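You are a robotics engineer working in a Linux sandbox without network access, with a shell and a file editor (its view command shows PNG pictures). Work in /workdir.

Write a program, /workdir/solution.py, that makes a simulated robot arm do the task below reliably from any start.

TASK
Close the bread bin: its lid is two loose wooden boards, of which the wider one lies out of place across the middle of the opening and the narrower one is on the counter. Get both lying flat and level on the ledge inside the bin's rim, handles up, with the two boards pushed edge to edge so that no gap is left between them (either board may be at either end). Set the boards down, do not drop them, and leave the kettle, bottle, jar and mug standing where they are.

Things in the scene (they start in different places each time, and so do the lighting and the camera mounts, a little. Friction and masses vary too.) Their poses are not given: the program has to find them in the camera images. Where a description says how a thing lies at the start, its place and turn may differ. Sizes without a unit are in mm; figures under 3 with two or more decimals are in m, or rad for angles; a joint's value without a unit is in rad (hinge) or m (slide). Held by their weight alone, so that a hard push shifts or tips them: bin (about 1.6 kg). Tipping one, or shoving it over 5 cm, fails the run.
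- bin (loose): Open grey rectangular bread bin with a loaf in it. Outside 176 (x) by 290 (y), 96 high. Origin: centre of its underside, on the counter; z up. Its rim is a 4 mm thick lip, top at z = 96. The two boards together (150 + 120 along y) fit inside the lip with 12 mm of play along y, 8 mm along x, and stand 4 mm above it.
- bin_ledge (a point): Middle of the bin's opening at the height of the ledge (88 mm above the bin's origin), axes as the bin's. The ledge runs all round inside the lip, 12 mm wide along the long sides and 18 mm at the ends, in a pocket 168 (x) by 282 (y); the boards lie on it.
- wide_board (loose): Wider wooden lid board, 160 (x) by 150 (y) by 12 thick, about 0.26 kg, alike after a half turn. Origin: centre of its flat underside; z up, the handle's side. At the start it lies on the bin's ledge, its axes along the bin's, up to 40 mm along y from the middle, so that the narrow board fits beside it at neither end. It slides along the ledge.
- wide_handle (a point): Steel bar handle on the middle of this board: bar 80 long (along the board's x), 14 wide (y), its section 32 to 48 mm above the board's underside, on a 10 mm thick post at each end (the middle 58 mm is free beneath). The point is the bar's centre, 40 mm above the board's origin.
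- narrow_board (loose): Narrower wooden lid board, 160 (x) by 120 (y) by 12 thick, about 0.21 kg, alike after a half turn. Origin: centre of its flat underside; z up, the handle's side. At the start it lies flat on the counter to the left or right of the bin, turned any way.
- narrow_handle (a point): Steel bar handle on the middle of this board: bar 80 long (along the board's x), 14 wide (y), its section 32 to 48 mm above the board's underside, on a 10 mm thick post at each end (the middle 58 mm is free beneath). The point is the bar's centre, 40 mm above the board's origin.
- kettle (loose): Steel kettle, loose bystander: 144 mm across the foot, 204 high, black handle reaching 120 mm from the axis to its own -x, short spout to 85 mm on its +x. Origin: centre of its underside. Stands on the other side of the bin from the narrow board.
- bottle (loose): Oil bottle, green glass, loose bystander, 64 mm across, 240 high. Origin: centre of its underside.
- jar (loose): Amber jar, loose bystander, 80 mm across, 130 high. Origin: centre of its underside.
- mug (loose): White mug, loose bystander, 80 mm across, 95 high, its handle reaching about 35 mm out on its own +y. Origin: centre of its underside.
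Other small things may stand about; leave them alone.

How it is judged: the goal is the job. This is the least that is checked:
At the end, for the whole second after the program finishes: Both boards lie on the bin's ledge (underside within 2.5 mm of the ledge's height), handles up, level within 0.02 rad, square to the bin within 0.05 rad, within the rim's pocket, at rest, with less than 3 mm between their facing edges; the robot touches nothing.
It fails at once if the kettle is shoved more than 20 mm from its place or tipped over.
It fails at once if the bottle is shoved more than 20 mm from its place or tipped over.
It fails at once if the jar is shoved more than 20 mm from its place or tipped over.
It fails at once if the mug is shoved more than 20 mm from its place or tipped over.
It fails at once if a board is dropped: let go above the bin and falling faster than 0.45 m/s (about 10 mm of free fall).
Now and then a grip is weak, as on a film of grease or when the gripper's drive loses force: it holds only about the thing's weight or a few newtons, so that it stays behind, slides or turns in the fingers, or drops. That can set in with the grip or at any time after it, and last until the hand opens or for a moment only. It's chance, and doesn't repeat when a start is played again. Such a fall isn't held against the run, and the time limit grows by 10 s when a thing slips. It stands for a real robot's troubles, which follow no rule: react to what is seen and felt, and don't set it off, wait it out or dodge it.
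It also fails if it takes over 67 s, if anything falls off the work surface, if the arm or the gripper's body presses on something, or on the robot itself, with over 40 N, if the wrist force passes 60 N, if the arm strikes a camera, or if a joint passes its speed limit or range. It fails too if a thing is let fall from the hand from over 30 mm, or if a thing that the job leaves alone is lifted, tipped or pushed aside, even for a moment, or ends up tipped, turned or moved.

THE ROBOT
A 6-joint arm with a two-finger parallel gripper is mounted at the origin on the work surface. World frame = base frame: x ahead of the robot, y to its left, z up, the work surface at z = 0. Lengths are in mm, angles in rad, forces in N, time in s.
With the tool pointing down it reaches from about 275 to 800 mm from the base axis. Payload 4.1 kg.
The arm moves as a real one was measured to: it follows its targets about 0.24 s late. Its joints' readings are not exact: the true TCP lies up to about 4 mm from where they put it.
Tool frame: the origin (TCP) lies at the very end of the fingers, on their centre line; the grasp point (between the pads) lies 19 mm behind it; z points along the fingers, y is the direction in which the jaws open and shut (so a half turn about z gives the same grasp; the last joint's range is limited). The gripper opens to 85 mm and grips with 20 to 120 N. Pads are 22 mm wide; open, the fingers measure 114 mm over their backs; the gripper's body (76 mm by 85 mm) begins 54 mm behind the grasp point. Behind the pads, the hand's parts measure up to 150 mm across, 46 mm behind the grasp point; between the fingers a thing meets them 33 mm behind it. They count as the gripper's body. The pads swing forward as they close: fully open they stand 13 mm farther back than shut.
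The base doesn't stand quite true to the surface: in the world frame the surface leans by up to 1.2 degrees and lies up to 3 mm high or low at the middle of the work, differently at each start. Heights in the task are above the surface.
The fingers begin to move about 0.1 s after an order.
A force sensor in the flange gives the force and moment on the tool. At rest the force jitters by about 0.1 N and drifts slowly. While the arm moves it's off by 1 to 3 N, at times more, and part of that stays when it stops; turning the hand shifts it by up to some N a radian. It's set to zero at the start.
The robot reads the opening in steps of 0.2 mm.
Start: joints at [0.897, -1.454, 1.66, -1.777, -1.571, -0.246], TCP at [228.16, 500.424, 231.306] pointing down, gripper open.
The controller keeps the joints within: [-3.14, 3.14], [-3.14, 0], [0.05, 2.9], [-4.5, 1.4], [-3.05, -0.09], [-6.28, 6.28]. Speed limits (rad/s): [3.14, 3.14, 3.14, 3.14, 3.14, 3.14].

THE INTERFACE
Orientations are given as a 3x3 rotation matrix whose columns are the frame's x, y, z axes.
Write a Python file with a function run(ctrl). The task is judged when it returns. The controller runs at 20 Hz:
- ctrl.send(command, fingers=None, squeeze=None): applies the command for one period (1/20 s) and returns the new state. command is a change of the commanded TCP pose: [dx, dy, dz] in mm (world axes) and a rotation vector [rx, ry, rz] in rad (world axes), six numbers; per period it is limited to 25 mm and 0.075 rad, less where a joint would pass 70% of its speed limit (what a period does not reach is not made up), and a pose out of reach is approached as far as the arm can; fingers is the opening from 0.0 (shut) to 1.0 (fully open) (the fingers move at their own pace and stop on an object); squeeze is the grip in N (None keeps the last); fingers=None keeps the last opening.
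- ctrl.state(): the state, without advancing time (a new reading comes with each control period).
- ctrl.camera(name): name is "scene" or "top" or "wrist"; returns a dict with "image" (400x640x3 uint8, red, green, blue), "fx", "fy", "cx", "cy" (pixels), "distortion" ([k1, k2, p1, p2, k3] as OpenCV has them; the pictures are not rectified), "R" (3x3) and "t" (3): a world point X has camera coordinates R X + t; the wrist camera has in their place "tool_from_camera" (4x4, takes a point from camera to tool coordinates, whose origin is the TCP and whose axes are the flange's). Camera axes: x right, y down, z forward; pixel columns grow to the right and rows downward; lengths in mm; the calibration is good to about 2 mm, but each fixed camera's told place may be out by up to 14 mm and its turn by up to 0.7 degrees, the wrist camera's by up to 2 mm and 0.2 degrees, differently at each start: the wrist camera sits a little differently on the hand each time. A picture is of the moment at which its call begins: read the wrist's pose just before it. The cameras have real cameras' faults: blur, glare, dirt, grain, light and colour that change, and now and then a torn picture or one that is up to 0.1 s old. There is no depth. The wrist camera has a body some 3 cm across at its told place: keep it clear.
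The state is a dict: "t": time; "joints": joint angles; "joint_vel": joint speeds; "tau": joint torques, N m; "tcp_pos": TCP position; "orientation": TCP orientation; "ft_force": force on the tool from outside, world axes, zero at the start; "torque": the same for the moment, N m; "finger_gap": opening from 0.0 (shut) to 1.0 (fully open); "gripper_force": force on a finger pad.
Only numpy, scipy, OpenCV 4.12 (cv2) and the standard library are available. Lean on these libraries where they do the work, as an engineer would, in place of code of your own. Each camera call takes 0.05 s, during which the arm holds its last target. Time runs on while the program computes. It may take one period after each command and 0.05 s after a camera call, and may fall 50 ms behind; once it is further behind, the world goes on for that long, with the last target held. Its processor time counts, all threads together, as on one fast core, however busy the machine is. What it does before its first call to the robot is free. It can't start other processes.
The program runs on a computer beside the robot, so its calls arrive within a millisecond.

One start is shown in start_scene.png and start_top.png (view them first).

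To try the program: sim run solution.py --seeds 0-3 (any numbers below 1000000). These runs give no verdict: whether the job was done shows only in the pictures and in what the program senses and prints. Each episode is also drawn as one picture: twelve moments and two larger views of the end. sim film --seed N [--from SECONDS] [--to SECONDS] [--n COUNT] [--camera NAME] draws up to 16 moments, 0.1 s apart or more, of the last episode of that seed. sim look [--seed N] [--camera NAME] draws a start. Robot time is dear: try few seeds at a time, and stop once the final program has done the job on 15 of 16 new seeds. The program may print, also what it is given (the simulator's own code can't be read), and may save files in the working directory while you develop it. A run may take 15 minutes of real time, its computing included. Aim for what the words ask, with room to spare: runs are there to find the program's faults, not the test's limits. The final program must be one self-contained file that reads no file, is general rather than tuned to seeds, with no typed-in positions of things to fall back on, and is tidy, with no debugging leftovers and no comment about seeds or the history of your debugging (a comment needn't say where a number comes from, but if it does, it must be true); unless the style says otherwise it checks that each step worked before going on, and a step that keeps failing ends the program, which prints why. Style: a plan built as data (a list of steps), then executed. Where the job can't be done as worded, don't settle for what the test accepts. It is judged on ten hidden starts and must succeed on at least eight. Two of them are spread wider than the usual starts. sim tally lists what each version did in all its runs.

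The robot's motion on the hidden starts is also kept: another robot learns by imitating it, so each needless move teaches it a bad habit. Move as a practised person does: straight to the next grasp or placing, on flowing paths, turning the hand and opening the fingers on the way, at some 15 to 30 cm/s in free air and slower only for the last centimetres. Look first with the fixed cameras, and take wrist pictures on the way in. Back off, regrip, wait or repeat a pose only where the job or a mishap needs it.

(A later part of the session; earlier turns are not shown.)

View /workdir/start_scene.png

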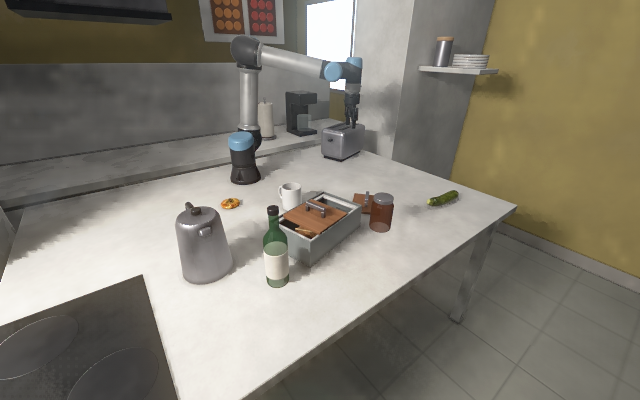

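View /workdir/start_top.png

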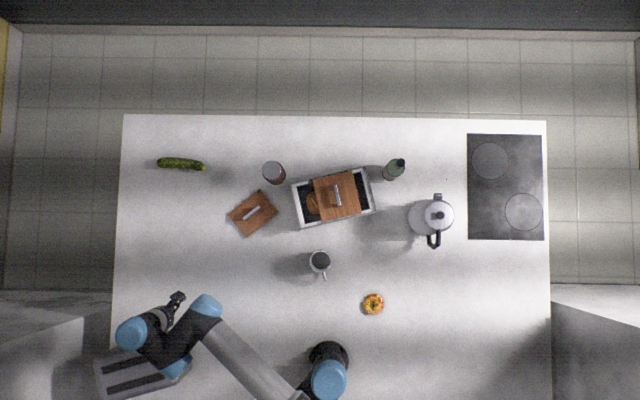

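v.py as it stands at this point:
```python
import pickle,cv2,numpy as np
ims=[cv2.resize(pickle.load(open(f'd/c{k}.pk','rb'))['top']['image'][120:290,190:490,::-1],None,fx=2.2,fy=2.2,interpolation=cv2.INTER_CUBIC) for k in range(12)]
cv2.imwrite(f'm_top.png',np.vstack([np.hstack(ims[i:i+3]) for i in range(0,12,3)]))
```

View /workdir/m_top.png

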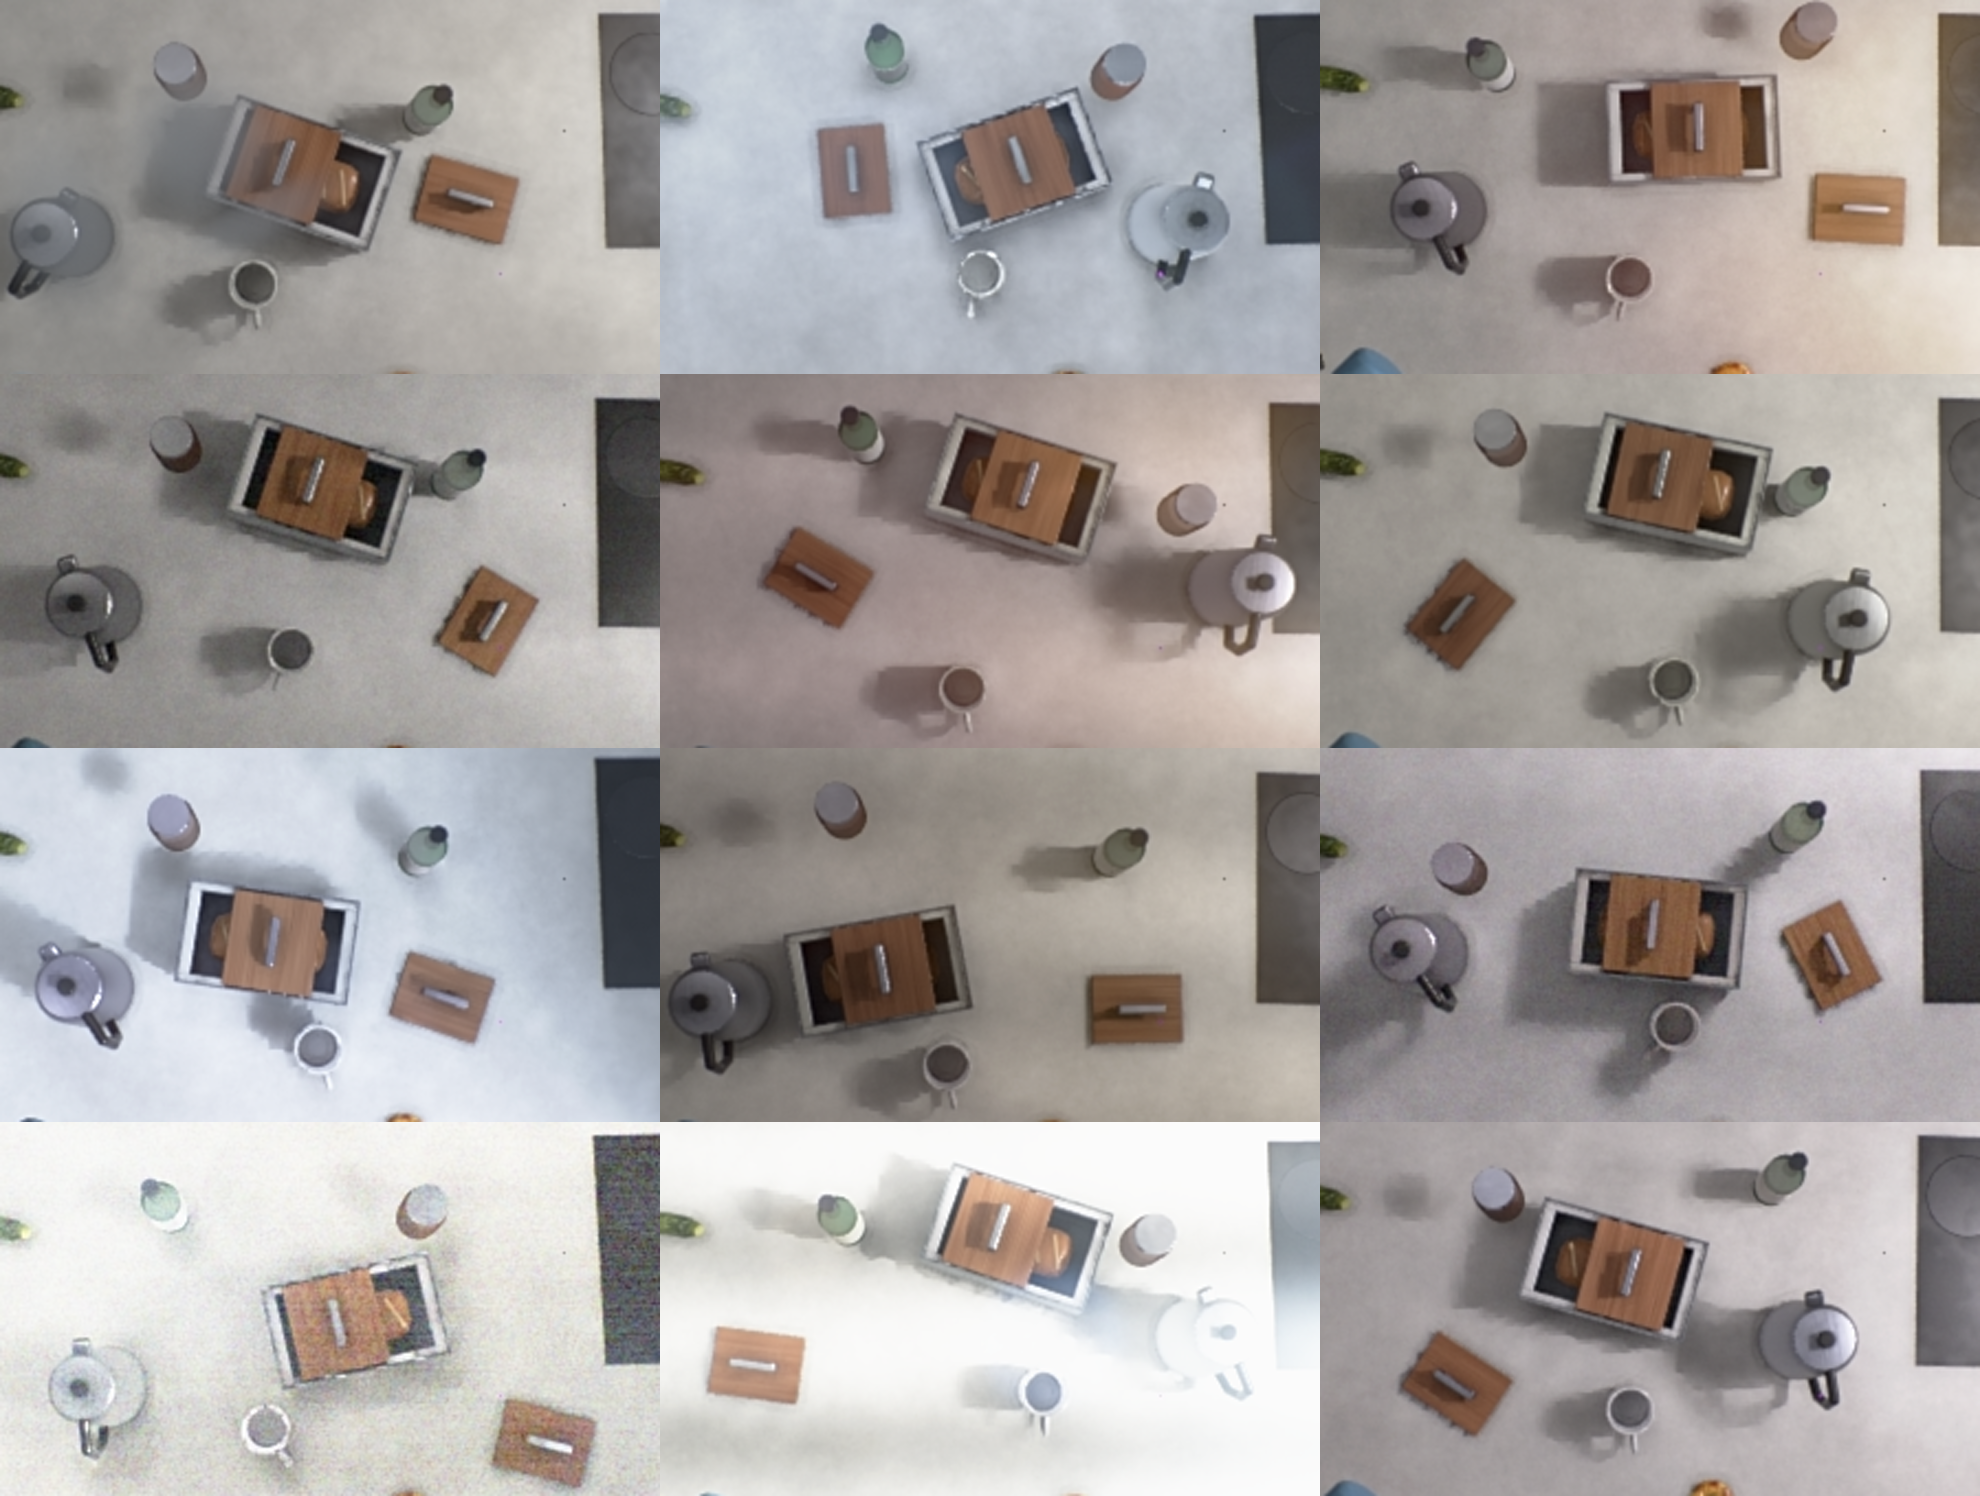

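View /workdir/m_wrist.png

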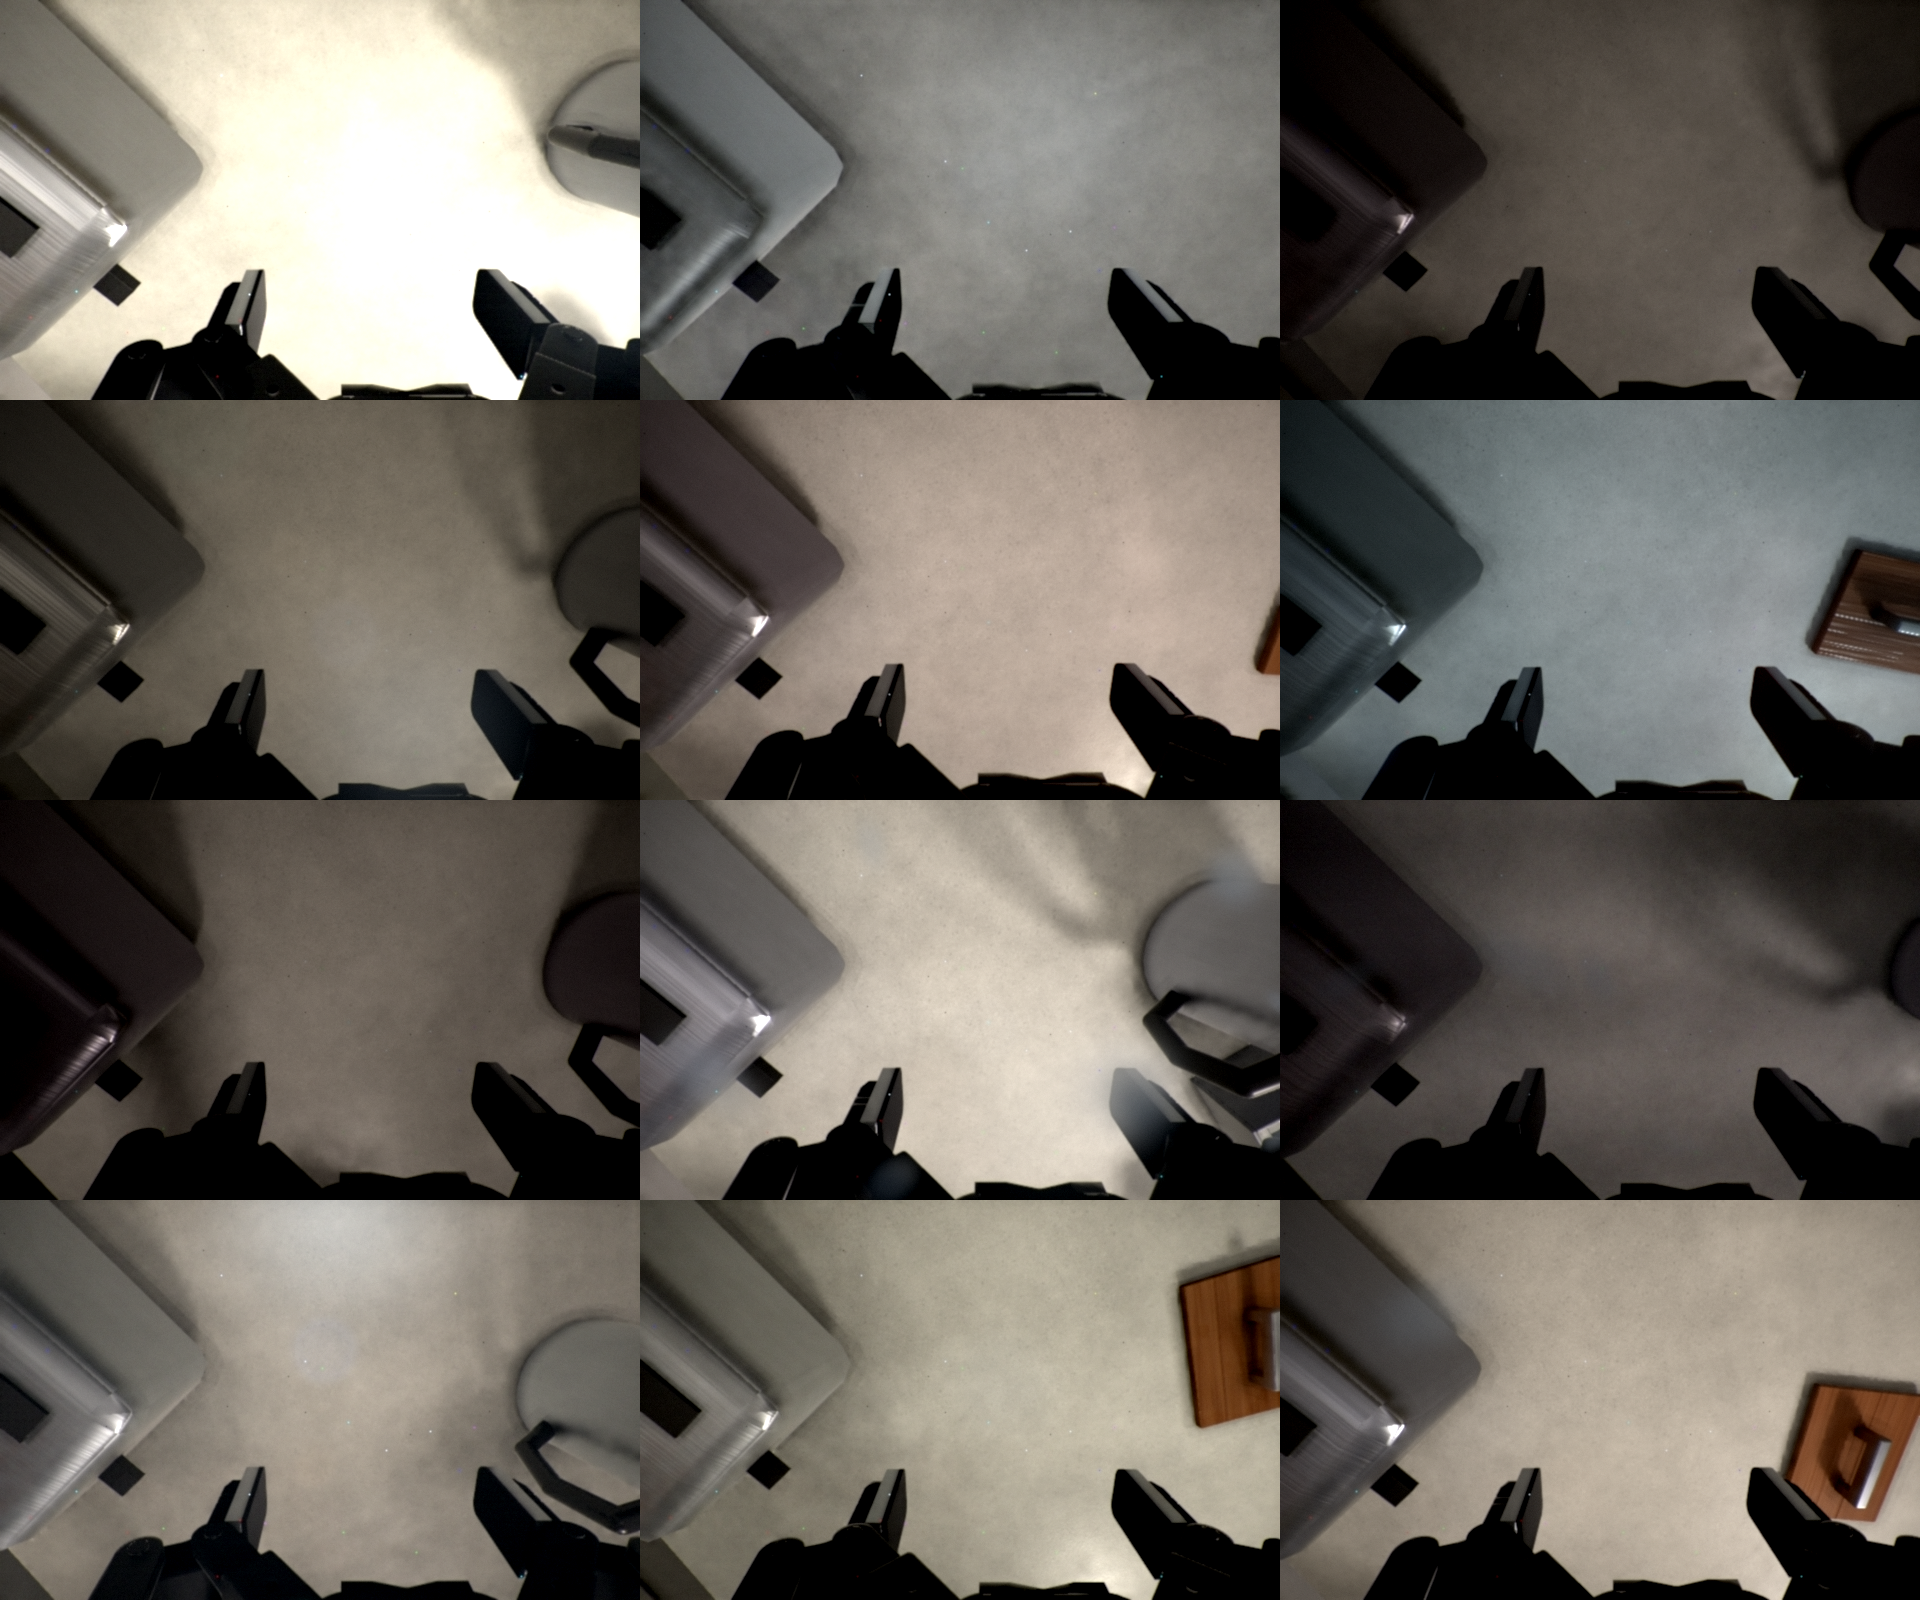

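```bash
cd /workdir; cat > v.py <<'E'
import pickle,cv2,numpy as np
ims=[]
for k in range(12):
    im=pickle.load(open(f'd/c{k}.pk','rb'))['top']['image'].astype(np.float32)
    im=cv2.GaussianBlur(im,(0,0),0.8)[120:300,150:490]
    im=im/np.median(im.reshape(-1,3),0)
    r,g,b=im.transpose(2,0,1)
    w=(r-0.5*(g+b))/(r+g+b+0.3)
    gr=(g-0.5*(r+b))/(r+g+b+0.3)
    gr2=np.minimum(g-r,g-b)/(r+g+b+0.3)
    o=np.dstack([0*w,gr2*6000,w*1200]).clip(0,255).astype(np.uint8)
    ims.append(cv2.resize(o,None,fx=1.9,fy=1.9))
cv2.imwrite(f'm_top.png',np.vstack([np.hstack(ims[i:i+3]) for i in range(0,12,3)]))
E
python v.py
```

View /workdir/m_top.png

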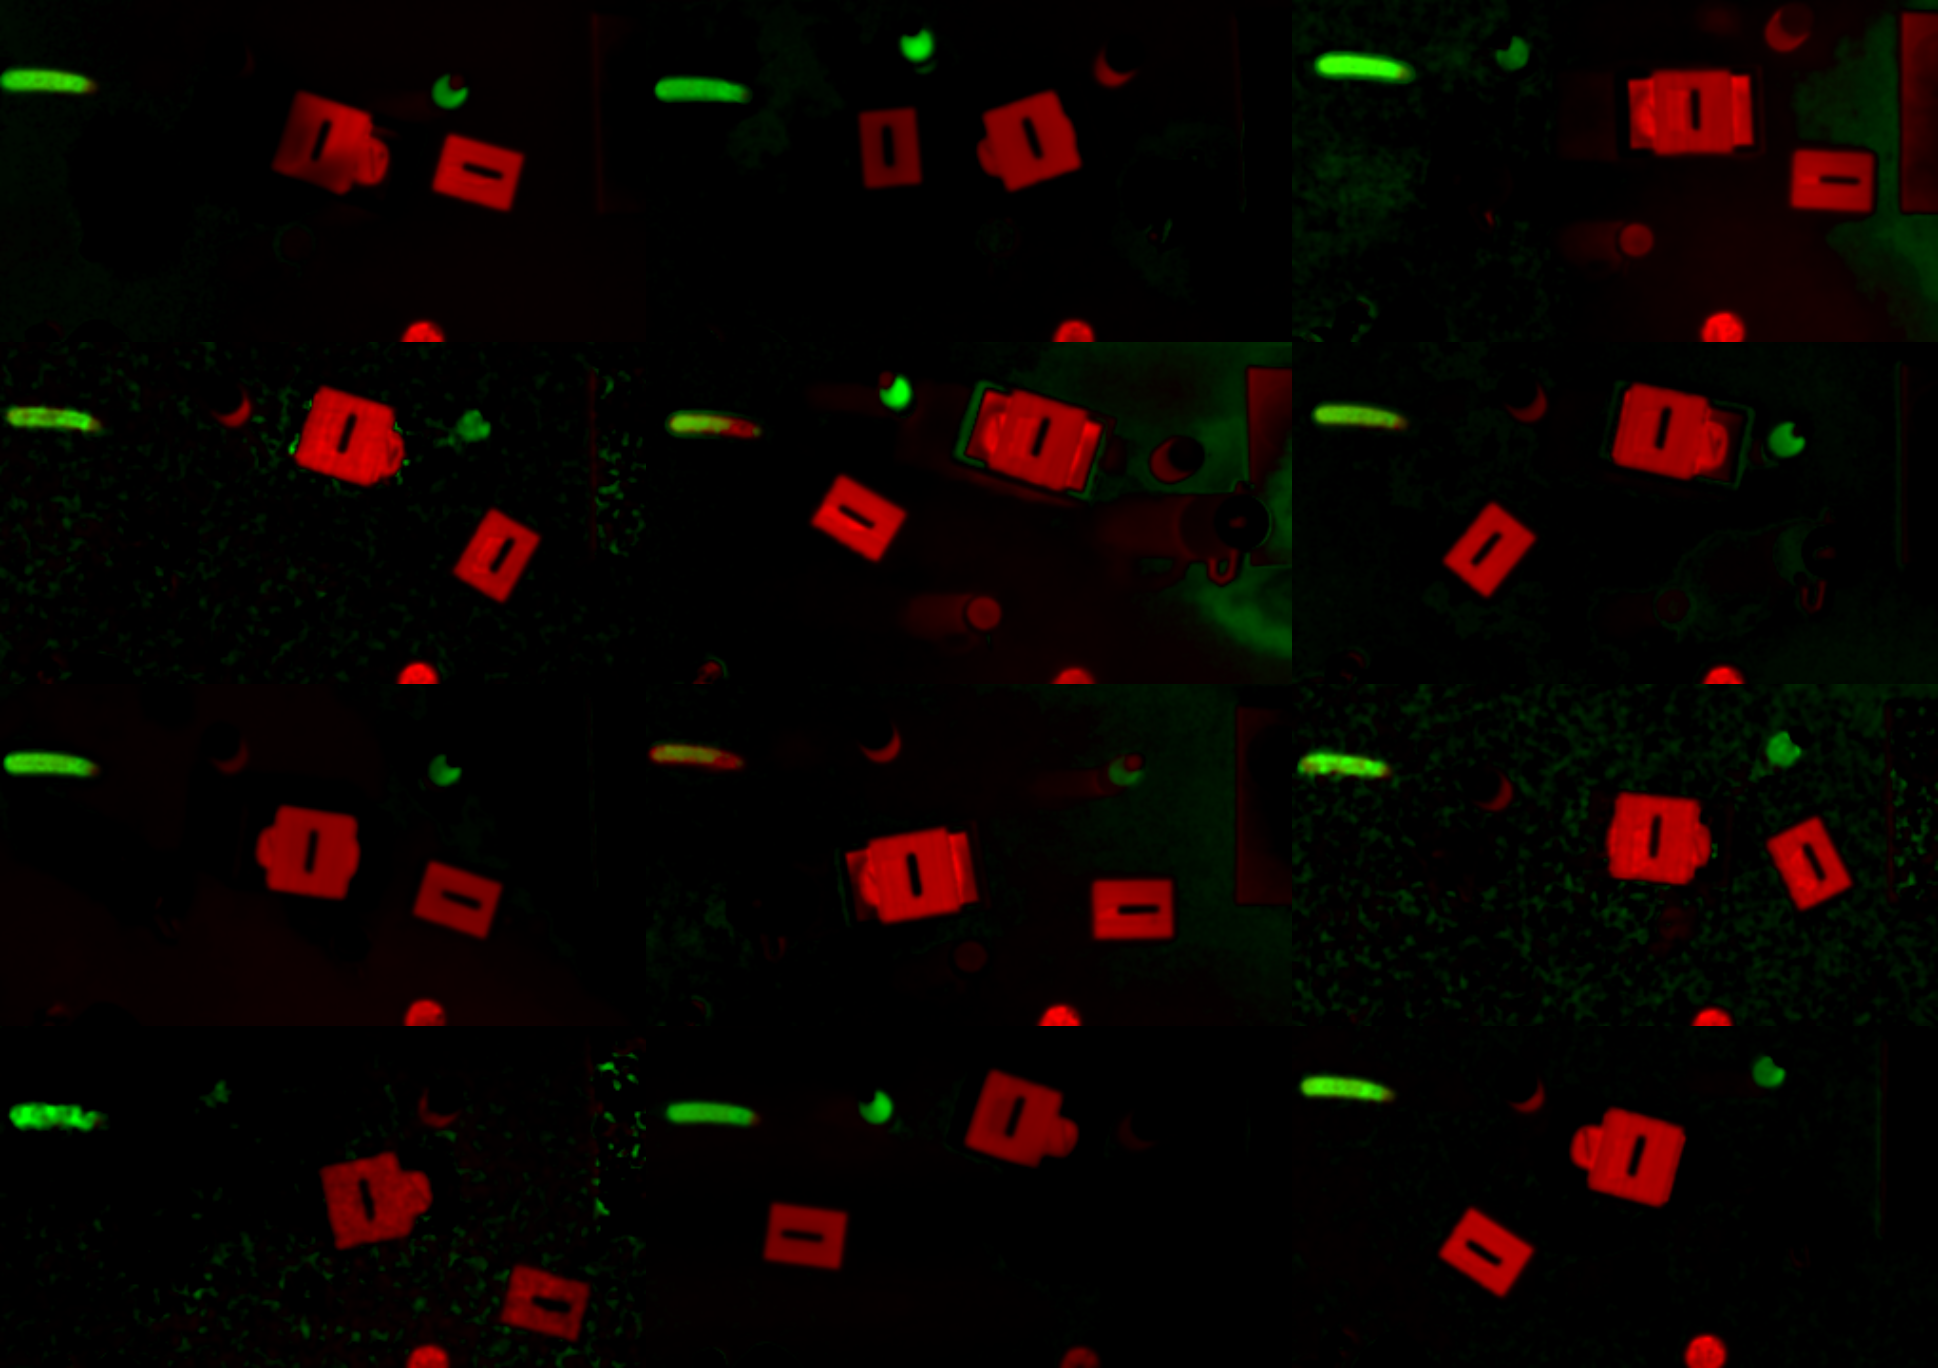

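```bash
cd /workdir; cat > vis0.py <<'E'
import numpy as np, cv2
from scipy.spatial.transform import Rotation as Rot
cv2.setNumThreads(1)
def pose(p,yaw=0.):
    T=np.eye(4);T[:3,:3]=Rot.from_rotvec([0,0,yaw]).as_matrix();T[:3,3]=p;return T
def apply(T,P): return P@T[:3,:3].T+T[:3,3]
class View:
    def __init__(s,shot,tool=None):
        s.shot=shot
        if tool is None:
            s.T=np.eye(4);s.T[:3,:3]=shot['R'];s.T[:3,3]=shot['t']
        else: s.T=np.linalg.inv(tool@shot['tool_from_camera'])
        s.eye=np.linalg.inv(s.T)[:3,3]
        im=cv2.GaussianBlur(shot['image'].astype(np.float32),(0,0),0.8)
        s.rgb=im
    def project(s,P):
        c=apply(s.T,P);z=np.maximum(c[...,2],1.);x=c[...,0]/z;y=c[...,1]/z
        k1,k2,p1,p2,k3=s.shot['distortion'];r=np.minimum(x*x+y*y,2.);f=1+r*(k1+r*(k2+r*k3))
        return np.stack([s.shot['fx']*(x*f+2*p1*x*y+p2*(r+2*x*x))+s.shot['cx'],s.shot['fy']*(y*f+p1*(r+2*y*y)+2*p2*x*y)+s.shot['cy']],-1)
    def sample(s,im,P):
        uv=s.project(P).astype(np.float32)
        return cv2.remap(im,uv,None,cv2.INTER_LINEAR,borderMode=cv2.BORDER_REPLICATE)
def grid(xs,ys,z):
    X,Y=np.meshgrid(xs,ys,indexing='ij');return np.dstack([X,Y,0*X+z])
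def coarse(v):
    xs=np.arange(200,900,4.);ys=np.arange(-600,600,4.)
    white=np.median(v.sample(v.rgb,grid(xs[::8],ys[::8],0)).reshape(-1,3),0)
    r,g,b=(v.rgb/white).transpose(2,0,1)
    w=np.clip((r-.5*(g+b))/(r+g+b+.3),0,.12)
    o=v.sample(w,grid(xs,ys,90))
    u=np.arange(-15,16)*4.;U,V=np.meshgrid(u,u,indexing='ij')
    best=np.full(o.shape,-9.,np.float32);arg=np.zeros(o.shape)
    for a in np.arange(0,np.pi,np.pi/24):
        x=abs(U*np.cos(a)+V*np.sin(a));y=abs(-U*np.sin(a)+V*np.cos(a))
        bar=(x<38)&(y<6);ring=(x<56)&(y<26)&((x>46)|(y>12))
        sc=cv2.filter2D(o,-1,(ring/ring.sum()-bar/bar.sum()).astype(np.float32))
        arg[sc>best]=a;best=np.maximum(best,sc)
    out=[]
    for _ in range(4):
        i,j=np.unravel_index(best.argmax(),best.shape)
        out.append((xs[i],ys[j],arg[i,j],best[i,j]));best[max(0,i-20):i+20,max(0,j-20):j+20]=-9
    return out
if __name__=='__main__':
    import pickle,time
    for k in range(12):
        t=time.time();c=coarse(View(pickle.load(open(f'd/c{k}.pk','rb'))['top']));print(k,np.round(c,2).tolist(),round(time.time()-t,3))
E
python vis0.py
cat vis0.py | sed '/^if __name__/,$d' > cap2.py; cat >> cap2.py <<'E'
import pickle,os
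def tool(s):
    T=np.eye(4);T[:3,:3]=s['orientation'];T[:3,3]=s['tcp_pos'];return T
def run(ctrl):
    top=ctrl.camera('top');sc=ctrl.camera('scene');v=View(top);c=coarse(v)[:2]
    c.sort(key=lambda h:abs(h[1]))
    s=ctrl.state();st={'p':s['tcp_pos'].copy(),'yaw':np.arctan2(s['orientation'][1,0],s['orientation'][0,0])}
    log=[];pics=[]
    def snap():
        s=ctrl.state();pics.append((s,ctrl.camera('wrist')))
    def go(p,yaw,T,every=0,fingers=None):
        p0=st['p'].copy();y0=st['yaw'];n=int(T*20)
        for i in range(1,n+1):
            u=i/n;u=u**3*(10-15*u+6*u*u)
            q=p0+(np.array(p)-p0)*u;y=y0+(yaw-y0)*u
            s=ctrl.send([*(q-st['p']),0,0,y-st['yaw']],fingers);st['p']=q;st['yaw']=y;log.append((s,q,y))
            if every and i%every==0:snap()
    def at(h,z):
        p=v.eye+(np.array([h[0],h[1],90])-v.eye)*(z-v.eye[2])/(90-v.eye[2]);return p
    def near(a,b): return b+(a-b+np.pi/2)%np.pi-np.pi/2
    w=at(c[0],136);yw=near(c[0][2],0);n=at(c[1],48);yn=near(c[1][2],yw)
    go([w[0],w[1],290],yw,2.2,fingers=.5);go([w[0],w[1],290],yw,.5);snap()
    go([w[0],w[1],160],yw,1.,5);go([w[0],w[1],160],yw,.5);snap()
    go([w[0],w[1],260],yw,.8)
    go([n[0],n[1],250],yn,1.8,12);go([n[0],n[1],130],yn,1.,5);go([n[0],n[1],130],yn,.5);snap()
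    k=len([f for f in os.listdir('d') if f.startswith('w')])
    pickle.dump(dict(top=top,scene=sc,pics=pics,log=log,w=(w,yw),n=(n,yn)),open(f'd/w{k}.pk','wb'))
E
sim run cap2.py --seeds 0-5
```

```text
0 [[560.0, -272.0, 1.31, 0.09], [624.0, 36.0, 2.75, 0.08], [704.0, -4.0, 1.18, 0.04], [580.0, -180.0, 2.88, 0.04]] 0.09
1 [[612.0, -64.0, 0.26, 0.09], [604.0, 216.0, 0.0, 0.06], [524.0, -96.0, 1.83, 0.04], [692.0, -32.0, 1.83, 0.04]] 0.086
2 [[660.0, -104.0, 0.0, 0.1], [528.0, -388.0, 1.57, 0.08], [672.0, -224.0, 0.0, 0.05], [660.0, 32.0, 0.0, 0.05]] 0.084
3 [[492.0, -316.0, 2.62, 0.1], [728.0, -12.0, 2.88, 0.09], [628.0, 8.0, 1.31, 0.05], [732.0, 84.0, 2.88, 0.05]] 0.083
4 [[704.0, -84.0, 2.75, 0.1], [548.0, 276.0, 1.05, 0.08], [620.0, -32.0, 1.18, 0.05], [784.0, -120.0, 1.31, 0.05]] 0.085
5 [[724.0, -36.0, 3.01, 0.1], [480.0, 296.0, 2.49, 0.1], [628.0, -16.0, 1.44, 0.05], [732.0, 60.0, 3.01, 0.05]] 0.084
6 [[556.0, 56.0, 3.01, 0.09], [456.0, -228.0, 1.18, 0.07], [464.0, 80.0, 1.44, 0.04], [640.0, 32.0, 1.44, 0.04]] 0.083
7 [[516.0, 124.0, 0.13, 0.11], [456.0, -312.0, 1.57, 0.1], [604.0, 144.0, 1.7, 0.05], [424.0, 112.0, 1.7, 0.05]] 0.084
8 [[556.0, -360.0, 0.52, 0.09], [600.0, -52.0, 3.01, 0.09], [504.0, -36.0, 1.57, 0.05], [688.0, -56.0, 1.57, 0.05]] 0.088
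9 [[568.0, -40.0, 0.13, 0.08], [352.0, -392.0, 1.31, 0.07], [200.0, -172.0, 1.57, 0.04], [656.0, -36.0, 1.7, 0.04]] 0.088
10 [[700.0, -36.0, 2.75, 0.08], [468.0, 380.0, 1.44, 0.07], [708.0, 52.0, 2.75, 0.04], [616.0, 8.0, 1.18, 0.04]] 0.085
11 [[616.0, -8.0, 2.88, 0.11], [420.0, 288.0, 1.05, 0.1], [592.0, -96.0, 2.88, 0.05], [524.0, 16.0, 1.31, 0.05]] 0.086
seed 0: ran (10.4 s)
  peaks (forces smoothed over 0.04 s; joint_speed as a share of its limit): {'wrist_N': 0.99, 'joint_speed': 0.3}
seed 1: ran (10.4 s)
  peaks (forces smoothed over 0.04 s; joint_speed as a share of its limit): {'wrist_N': 0.96, 'joint_speed': 0.33}
seed 2: ran (10.4 s)
  peaks (forces smoothed over 0.04 s; joint_speed as a share of its limit): {'wrist_N': 1.23, 'joint_speed': 0.29}
seed 3: ran (10.4 s)
  peaks (forces smoothed over 0.04 s; joint_speed as a share of its limit): {'wrist_N': 1.04, 'joint_speed': 0.33}
seed 4: ran (10.4 s)
  peaks (forces smoothed over 0.04 s; joint_speed as a share of its limit): {'wrist_N': 1.22, 'joint_speed': 0.31}
seed 5: ran (10.4 s)
  peaks (forces smoothed over 0.04 s; joint_speed as a share of its limit): {'wrist_N': 0.95, 'joint_speed': 0.6}
seed 0 drawn, picture: /workdir/pics/film_18_0.png
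seed 1 drawn, picture: /workdir/pics/film_18_1.png
seed 2 drawn, picture: /workdir/pics/film_18_2.png
seed 3 drawn, picture: /workdir/pics/film_18_3.png
seed 4 drawn, picture: /workdir/pics/film_18_4.png
seed 5 drawn, picture: /workdir/pics/film_18_5.png
6 run
```

```bash
cd /workdir; cat > v.py <<'E'
import pickle,cv2,numpy as np
rows=[]
for k in range(6):
    d=pickle.load(open(f'd/w{k}.pk','rb'));P=d['pics']
    rows.append(np.hstack([P[i][1]['image'][...,::-1] for i in (0,3,10)]))
cv2.imwrite('m.png',np.vstack(rows[:3]));cv2.imwrite('m2.png',np.vstack(rows[3:]))
for s,q,y in d['log'][:100:2]: print(round(s['t'],2),q.round(1),s['tcp_pos'].round(1),s['ft_force'].round(2),s['torque'].round(3),round(s['finger_gap'],3))
E
python v.py
```

View /workdir/m.png

View /workdir/m2.png

```text
0.15 [228.2 500.4 231.3] [228.2 500.4 231.3] [-0.16 -0.19  0.07] [-0.008 -0.007  0.004] 1.0
0.25 [229.1 499.2 231.5] [228.2 500.4 231.3] [-0.05 -0.47 -0.15] [-0.006  0.007  0.007] 0.935
0.35 [232.2 494.9 232. ] [228.5 499.9 231.4] [-0.15  0.3   0.04] [0.019 0.016 0.018] 0.777
0.45 [238.3 486.5 233.1] [229.8 498.1 231.6] [-0.39  0.62  0.48] [ 0.053  0.015 -0.015] 0.604
0.55 [248.1 473.  234.9] [233.1 493.6 232.1] [-0.73  0.66 -0.23] [ 0.089  0.024 -0.015] 0.501
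0.65 [261.8 454.3 237.4] [239.1 485.6 233.3] [0.24 0.84 0.37] [0.034 0.034 0.022] 0.501
0.75 [279.2 430.4 240.5] [248.6 473.  235. ] [-0.25  1.26 -0.35] [0.086 0.033 0.008] 0.501
0.85 [300.1 401.8 244.3] [261.7 455.6 237.4] [ 1.37  0.25 -1.17] [0.055 0.029 0.021] 0.501
0.95 [323.8 369.3 248.6] [278.5 433.5 240.4] [0.2  1.95 1.1 ] [ 0.09  -0.001 -0.014] 0.501
1.05 [349.6 333.8 253.2] [298.7 406.8 244. ] [-2.47  0.86  0.47] [0.029 0.009 0.021] 0.501
1.15 [376.8 296.5 258.2] [321.8 376.3 248. ] [0.49 0.64 3.63] [ 0.017 -0.077 -0.002] 0.501
1.25 [404.5 258.6 263.2] [347.  342.9 252.5] [-0.52  0.84  1.12] [ 0.05  -0.107 -0.042] 0.501
1.35 [431.7 221.3 268.1] [373.4 307.4 257.1] [ 1.11  0.12 -1.47] [ 0.021 -0.118 -0.04 ] 0.501
1.45 [457.6 185.8 272.7] [400.3 271.  261.9] [ 4.58 -1.17 -0.56] [-0.004 -0.179 -0.054] 0.501
1.55 [481.3 153.3 277. ] [426.8 234.8 266.7] [ 3.78  0.28 -1.02] [-0.007 -0.18  -0.066] 0.501
1.65 [502.1 124.7 280.8] [452.  199.9 271.3] [ 3.88  1.32 -0.75] [-0.111 -0.225 -0.061] 0.501
1.75 [519.5 100.8 283.9] [475.3 167.3 275.7] [ 2.64 -2.37  2.96] [-0.127 -0.232 -0.055] 0.501
1.85 [533.2  82.1 286.4] [495.9 138.  279.5] [ 5.61 -1.64 -1.34] [-0.12  -0.294 -0.092] 0.501
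1.95 [543.   68.6 288.2] [513.3 113.  282.7] [ 3.6  -1.95  0.87] [-0.159 -0.28  -0.07 ] 0.501
2.05 [549.2  60.2 289.3] [527.3  92.7 285.3] [ 6.61 -2.06  1.02] [-0.176 -0.352 -0.131] 0.501
2.15 [552.2  56.  289.8] [537.8  77.4 287.2] [ 4.36 -1.32  1.22] [-0.204 -0.324 -0.108] 0.501
2.25 [553.1  54.7 290. ] [544.9  66.9 288.4] [ 3.14 -2.08  0.47] [-0.16  -0.275 -0.107] 0.501
2.35 [553.1  54.7 290. ] [549.1  60.6 289.3] [ 3.58 -1.56  0.28] [-0.133 -0.282 -0.122] 0.501
2.45 [553.1  54.7 290. ] [551.3  57.4 289.6] [ 4.16 -1.87  0.46] [-0.1   -0.286 -0.14 ] 0.501
2.55 [553.1  54.7 290. ] [552.3  55.9 289.8] [ 4.06 -1.53  0.32] [-0.101 -0.251 -0.109] 0.501
2.65 [553.1  54.7 290. ] [552.8  55.2 289.9] [ 4.3  -2.03  0.32] [-0.135 -0.28  -0.118] 0.501
2.75 [553.1  54.7 290. ] [553.   54.9 290. ] [ 4.06 -1.84 -0.16] [-0.134 -0.265 -0.126] 0.501
2.9 [553.1  54.7 289.8] [553.1  54.7 290. ] [ 4.19 -1.7  -0.06] [-0.13  -0.263 -0.118] 0.501
3.0 [553.1  54.7 286.5] [553.1  54.7 289.9] [ 4.57 -2.11 -0.12] [-0.135 -0.266 -0.128] 0.501
3.1 [553.1  54.7 276.5] [553.2  54.7 288.8] [ 4.   -1.2   0.45] [-0.086 -0.259 -0.13 ] 0.501
3.25 [553.1  54.7 259.4] [553.2  54.7 282.1] [ 3.97 -1.55  1.83] [-0.109 -0.249 -0.115] 0.501
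3.35 [553.1  54.7 237.1] [553.4  54.6 273.5] [ 4.86 -1.33  1.89] [-0.097 -0.268 -0.131] 0.501
3.5 [553.1  54.7 212.9] [553.7  54.6 250.4] [ 3.73 -2.26 -1.35] [-0.138 -0.301 -0.136] 0.501
3.6 [553.1  54.7 190.6] [553.8  54.6 234.2] [ 3.46 -0.48  0.32] [-0.081 -0.293 -0.14 ] 0.501
3.7 [553.1  54.7 173.5] [553.9  54.6 215.7] [ 5.07 -0.69  0.13] [-0.109 -0.265 -0.116] 0.501
3.85 [553.1  54.7 163.5] [553.7  54.6 189.8] [ 4.25 -2.88 -1.06] [-0.094 -0.231 -0.102] 0.501
3.95 [553.1  54.7 160.2] [553.5  54.6 177.7] [ 3.43 -1.5   0.3 ] [-0.104 -0.23  -0.109] 0.501
4.1 [553.1  54.7 160. ] [553.2  54.7 166.2] [ 4.16 -1.62  0.24] [-0.092 -0.282 -0.14 ] 0.501
4.2 [553.1  54.7 160. ] [553.2  54.7 162.8] [ 4.05 -1.98  0.05] [-0.122 -0.268 -0.115] 0.501
4.3 [553.1  54.7 160. ] [553.2  54.7 161.2] [ 3.81 -1.87  0.47] [-0.114 -0.259 -0.113] 0.501
4.4 [553.1  54.7 160. ] [553.2  54.7 160.5] [ 4.9  -1.78  0.81] [-0.098 -0.283 -0.127] 0.501
4.5 [553.1  54.7 160. ] [553.1  54.7 160.2] [ 4.68 -1.45  0.68] [-0.07  -0.283 -0.135] 0.501
4.65 [553.1  54.7 160.2] [553.1  54.7 160.1] [ 4.77 -1.77  0.69] [-0.083 -0.267 -0.137] 0.501
4.75 [553.1  54.7 164.9] [553.1  54.7 160.1] [ 4.64 -1.58  0.73] [-0.083 -0.281 -0.137] 0.501
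4.85 [553.1  54.7 178. ] [553.1  54.7 161.7] [ 3.88 -1.03 -0.67] [-0.103 -0.289 -0.133] 0.501
4.95 [553.1  54.7 198.4] [553.1  54.7 167.5] [ 3.63 -0.83 -1.21] [-0.106 -0.265 -0.123] 0.501
5.05 [553.1  54.7 221.6] [553.2  54.7 179.4] [ 4.01  0.02 -1.54] [-0.08  -0.296 -0.15 ] 0.501
5.15 [553.1  54.7 242. ] [553.6  54.6 196.6] [ 6.31 -0.62  0.62] [-0.098 -0.286 -0.139] 0.501
5.25 [553.1  54.7 255.1] [553.9  54.6 216.1] [ 4.69 -0.96  0.55] [-0.122 -0.31  -0.152] 0.501
5.35 [553.1  54.7 259.8] [554.   54.6 233.9] [ 4.82 -0.4  -0.56] [-0.143 -0.288 -0.129] 0.501
```

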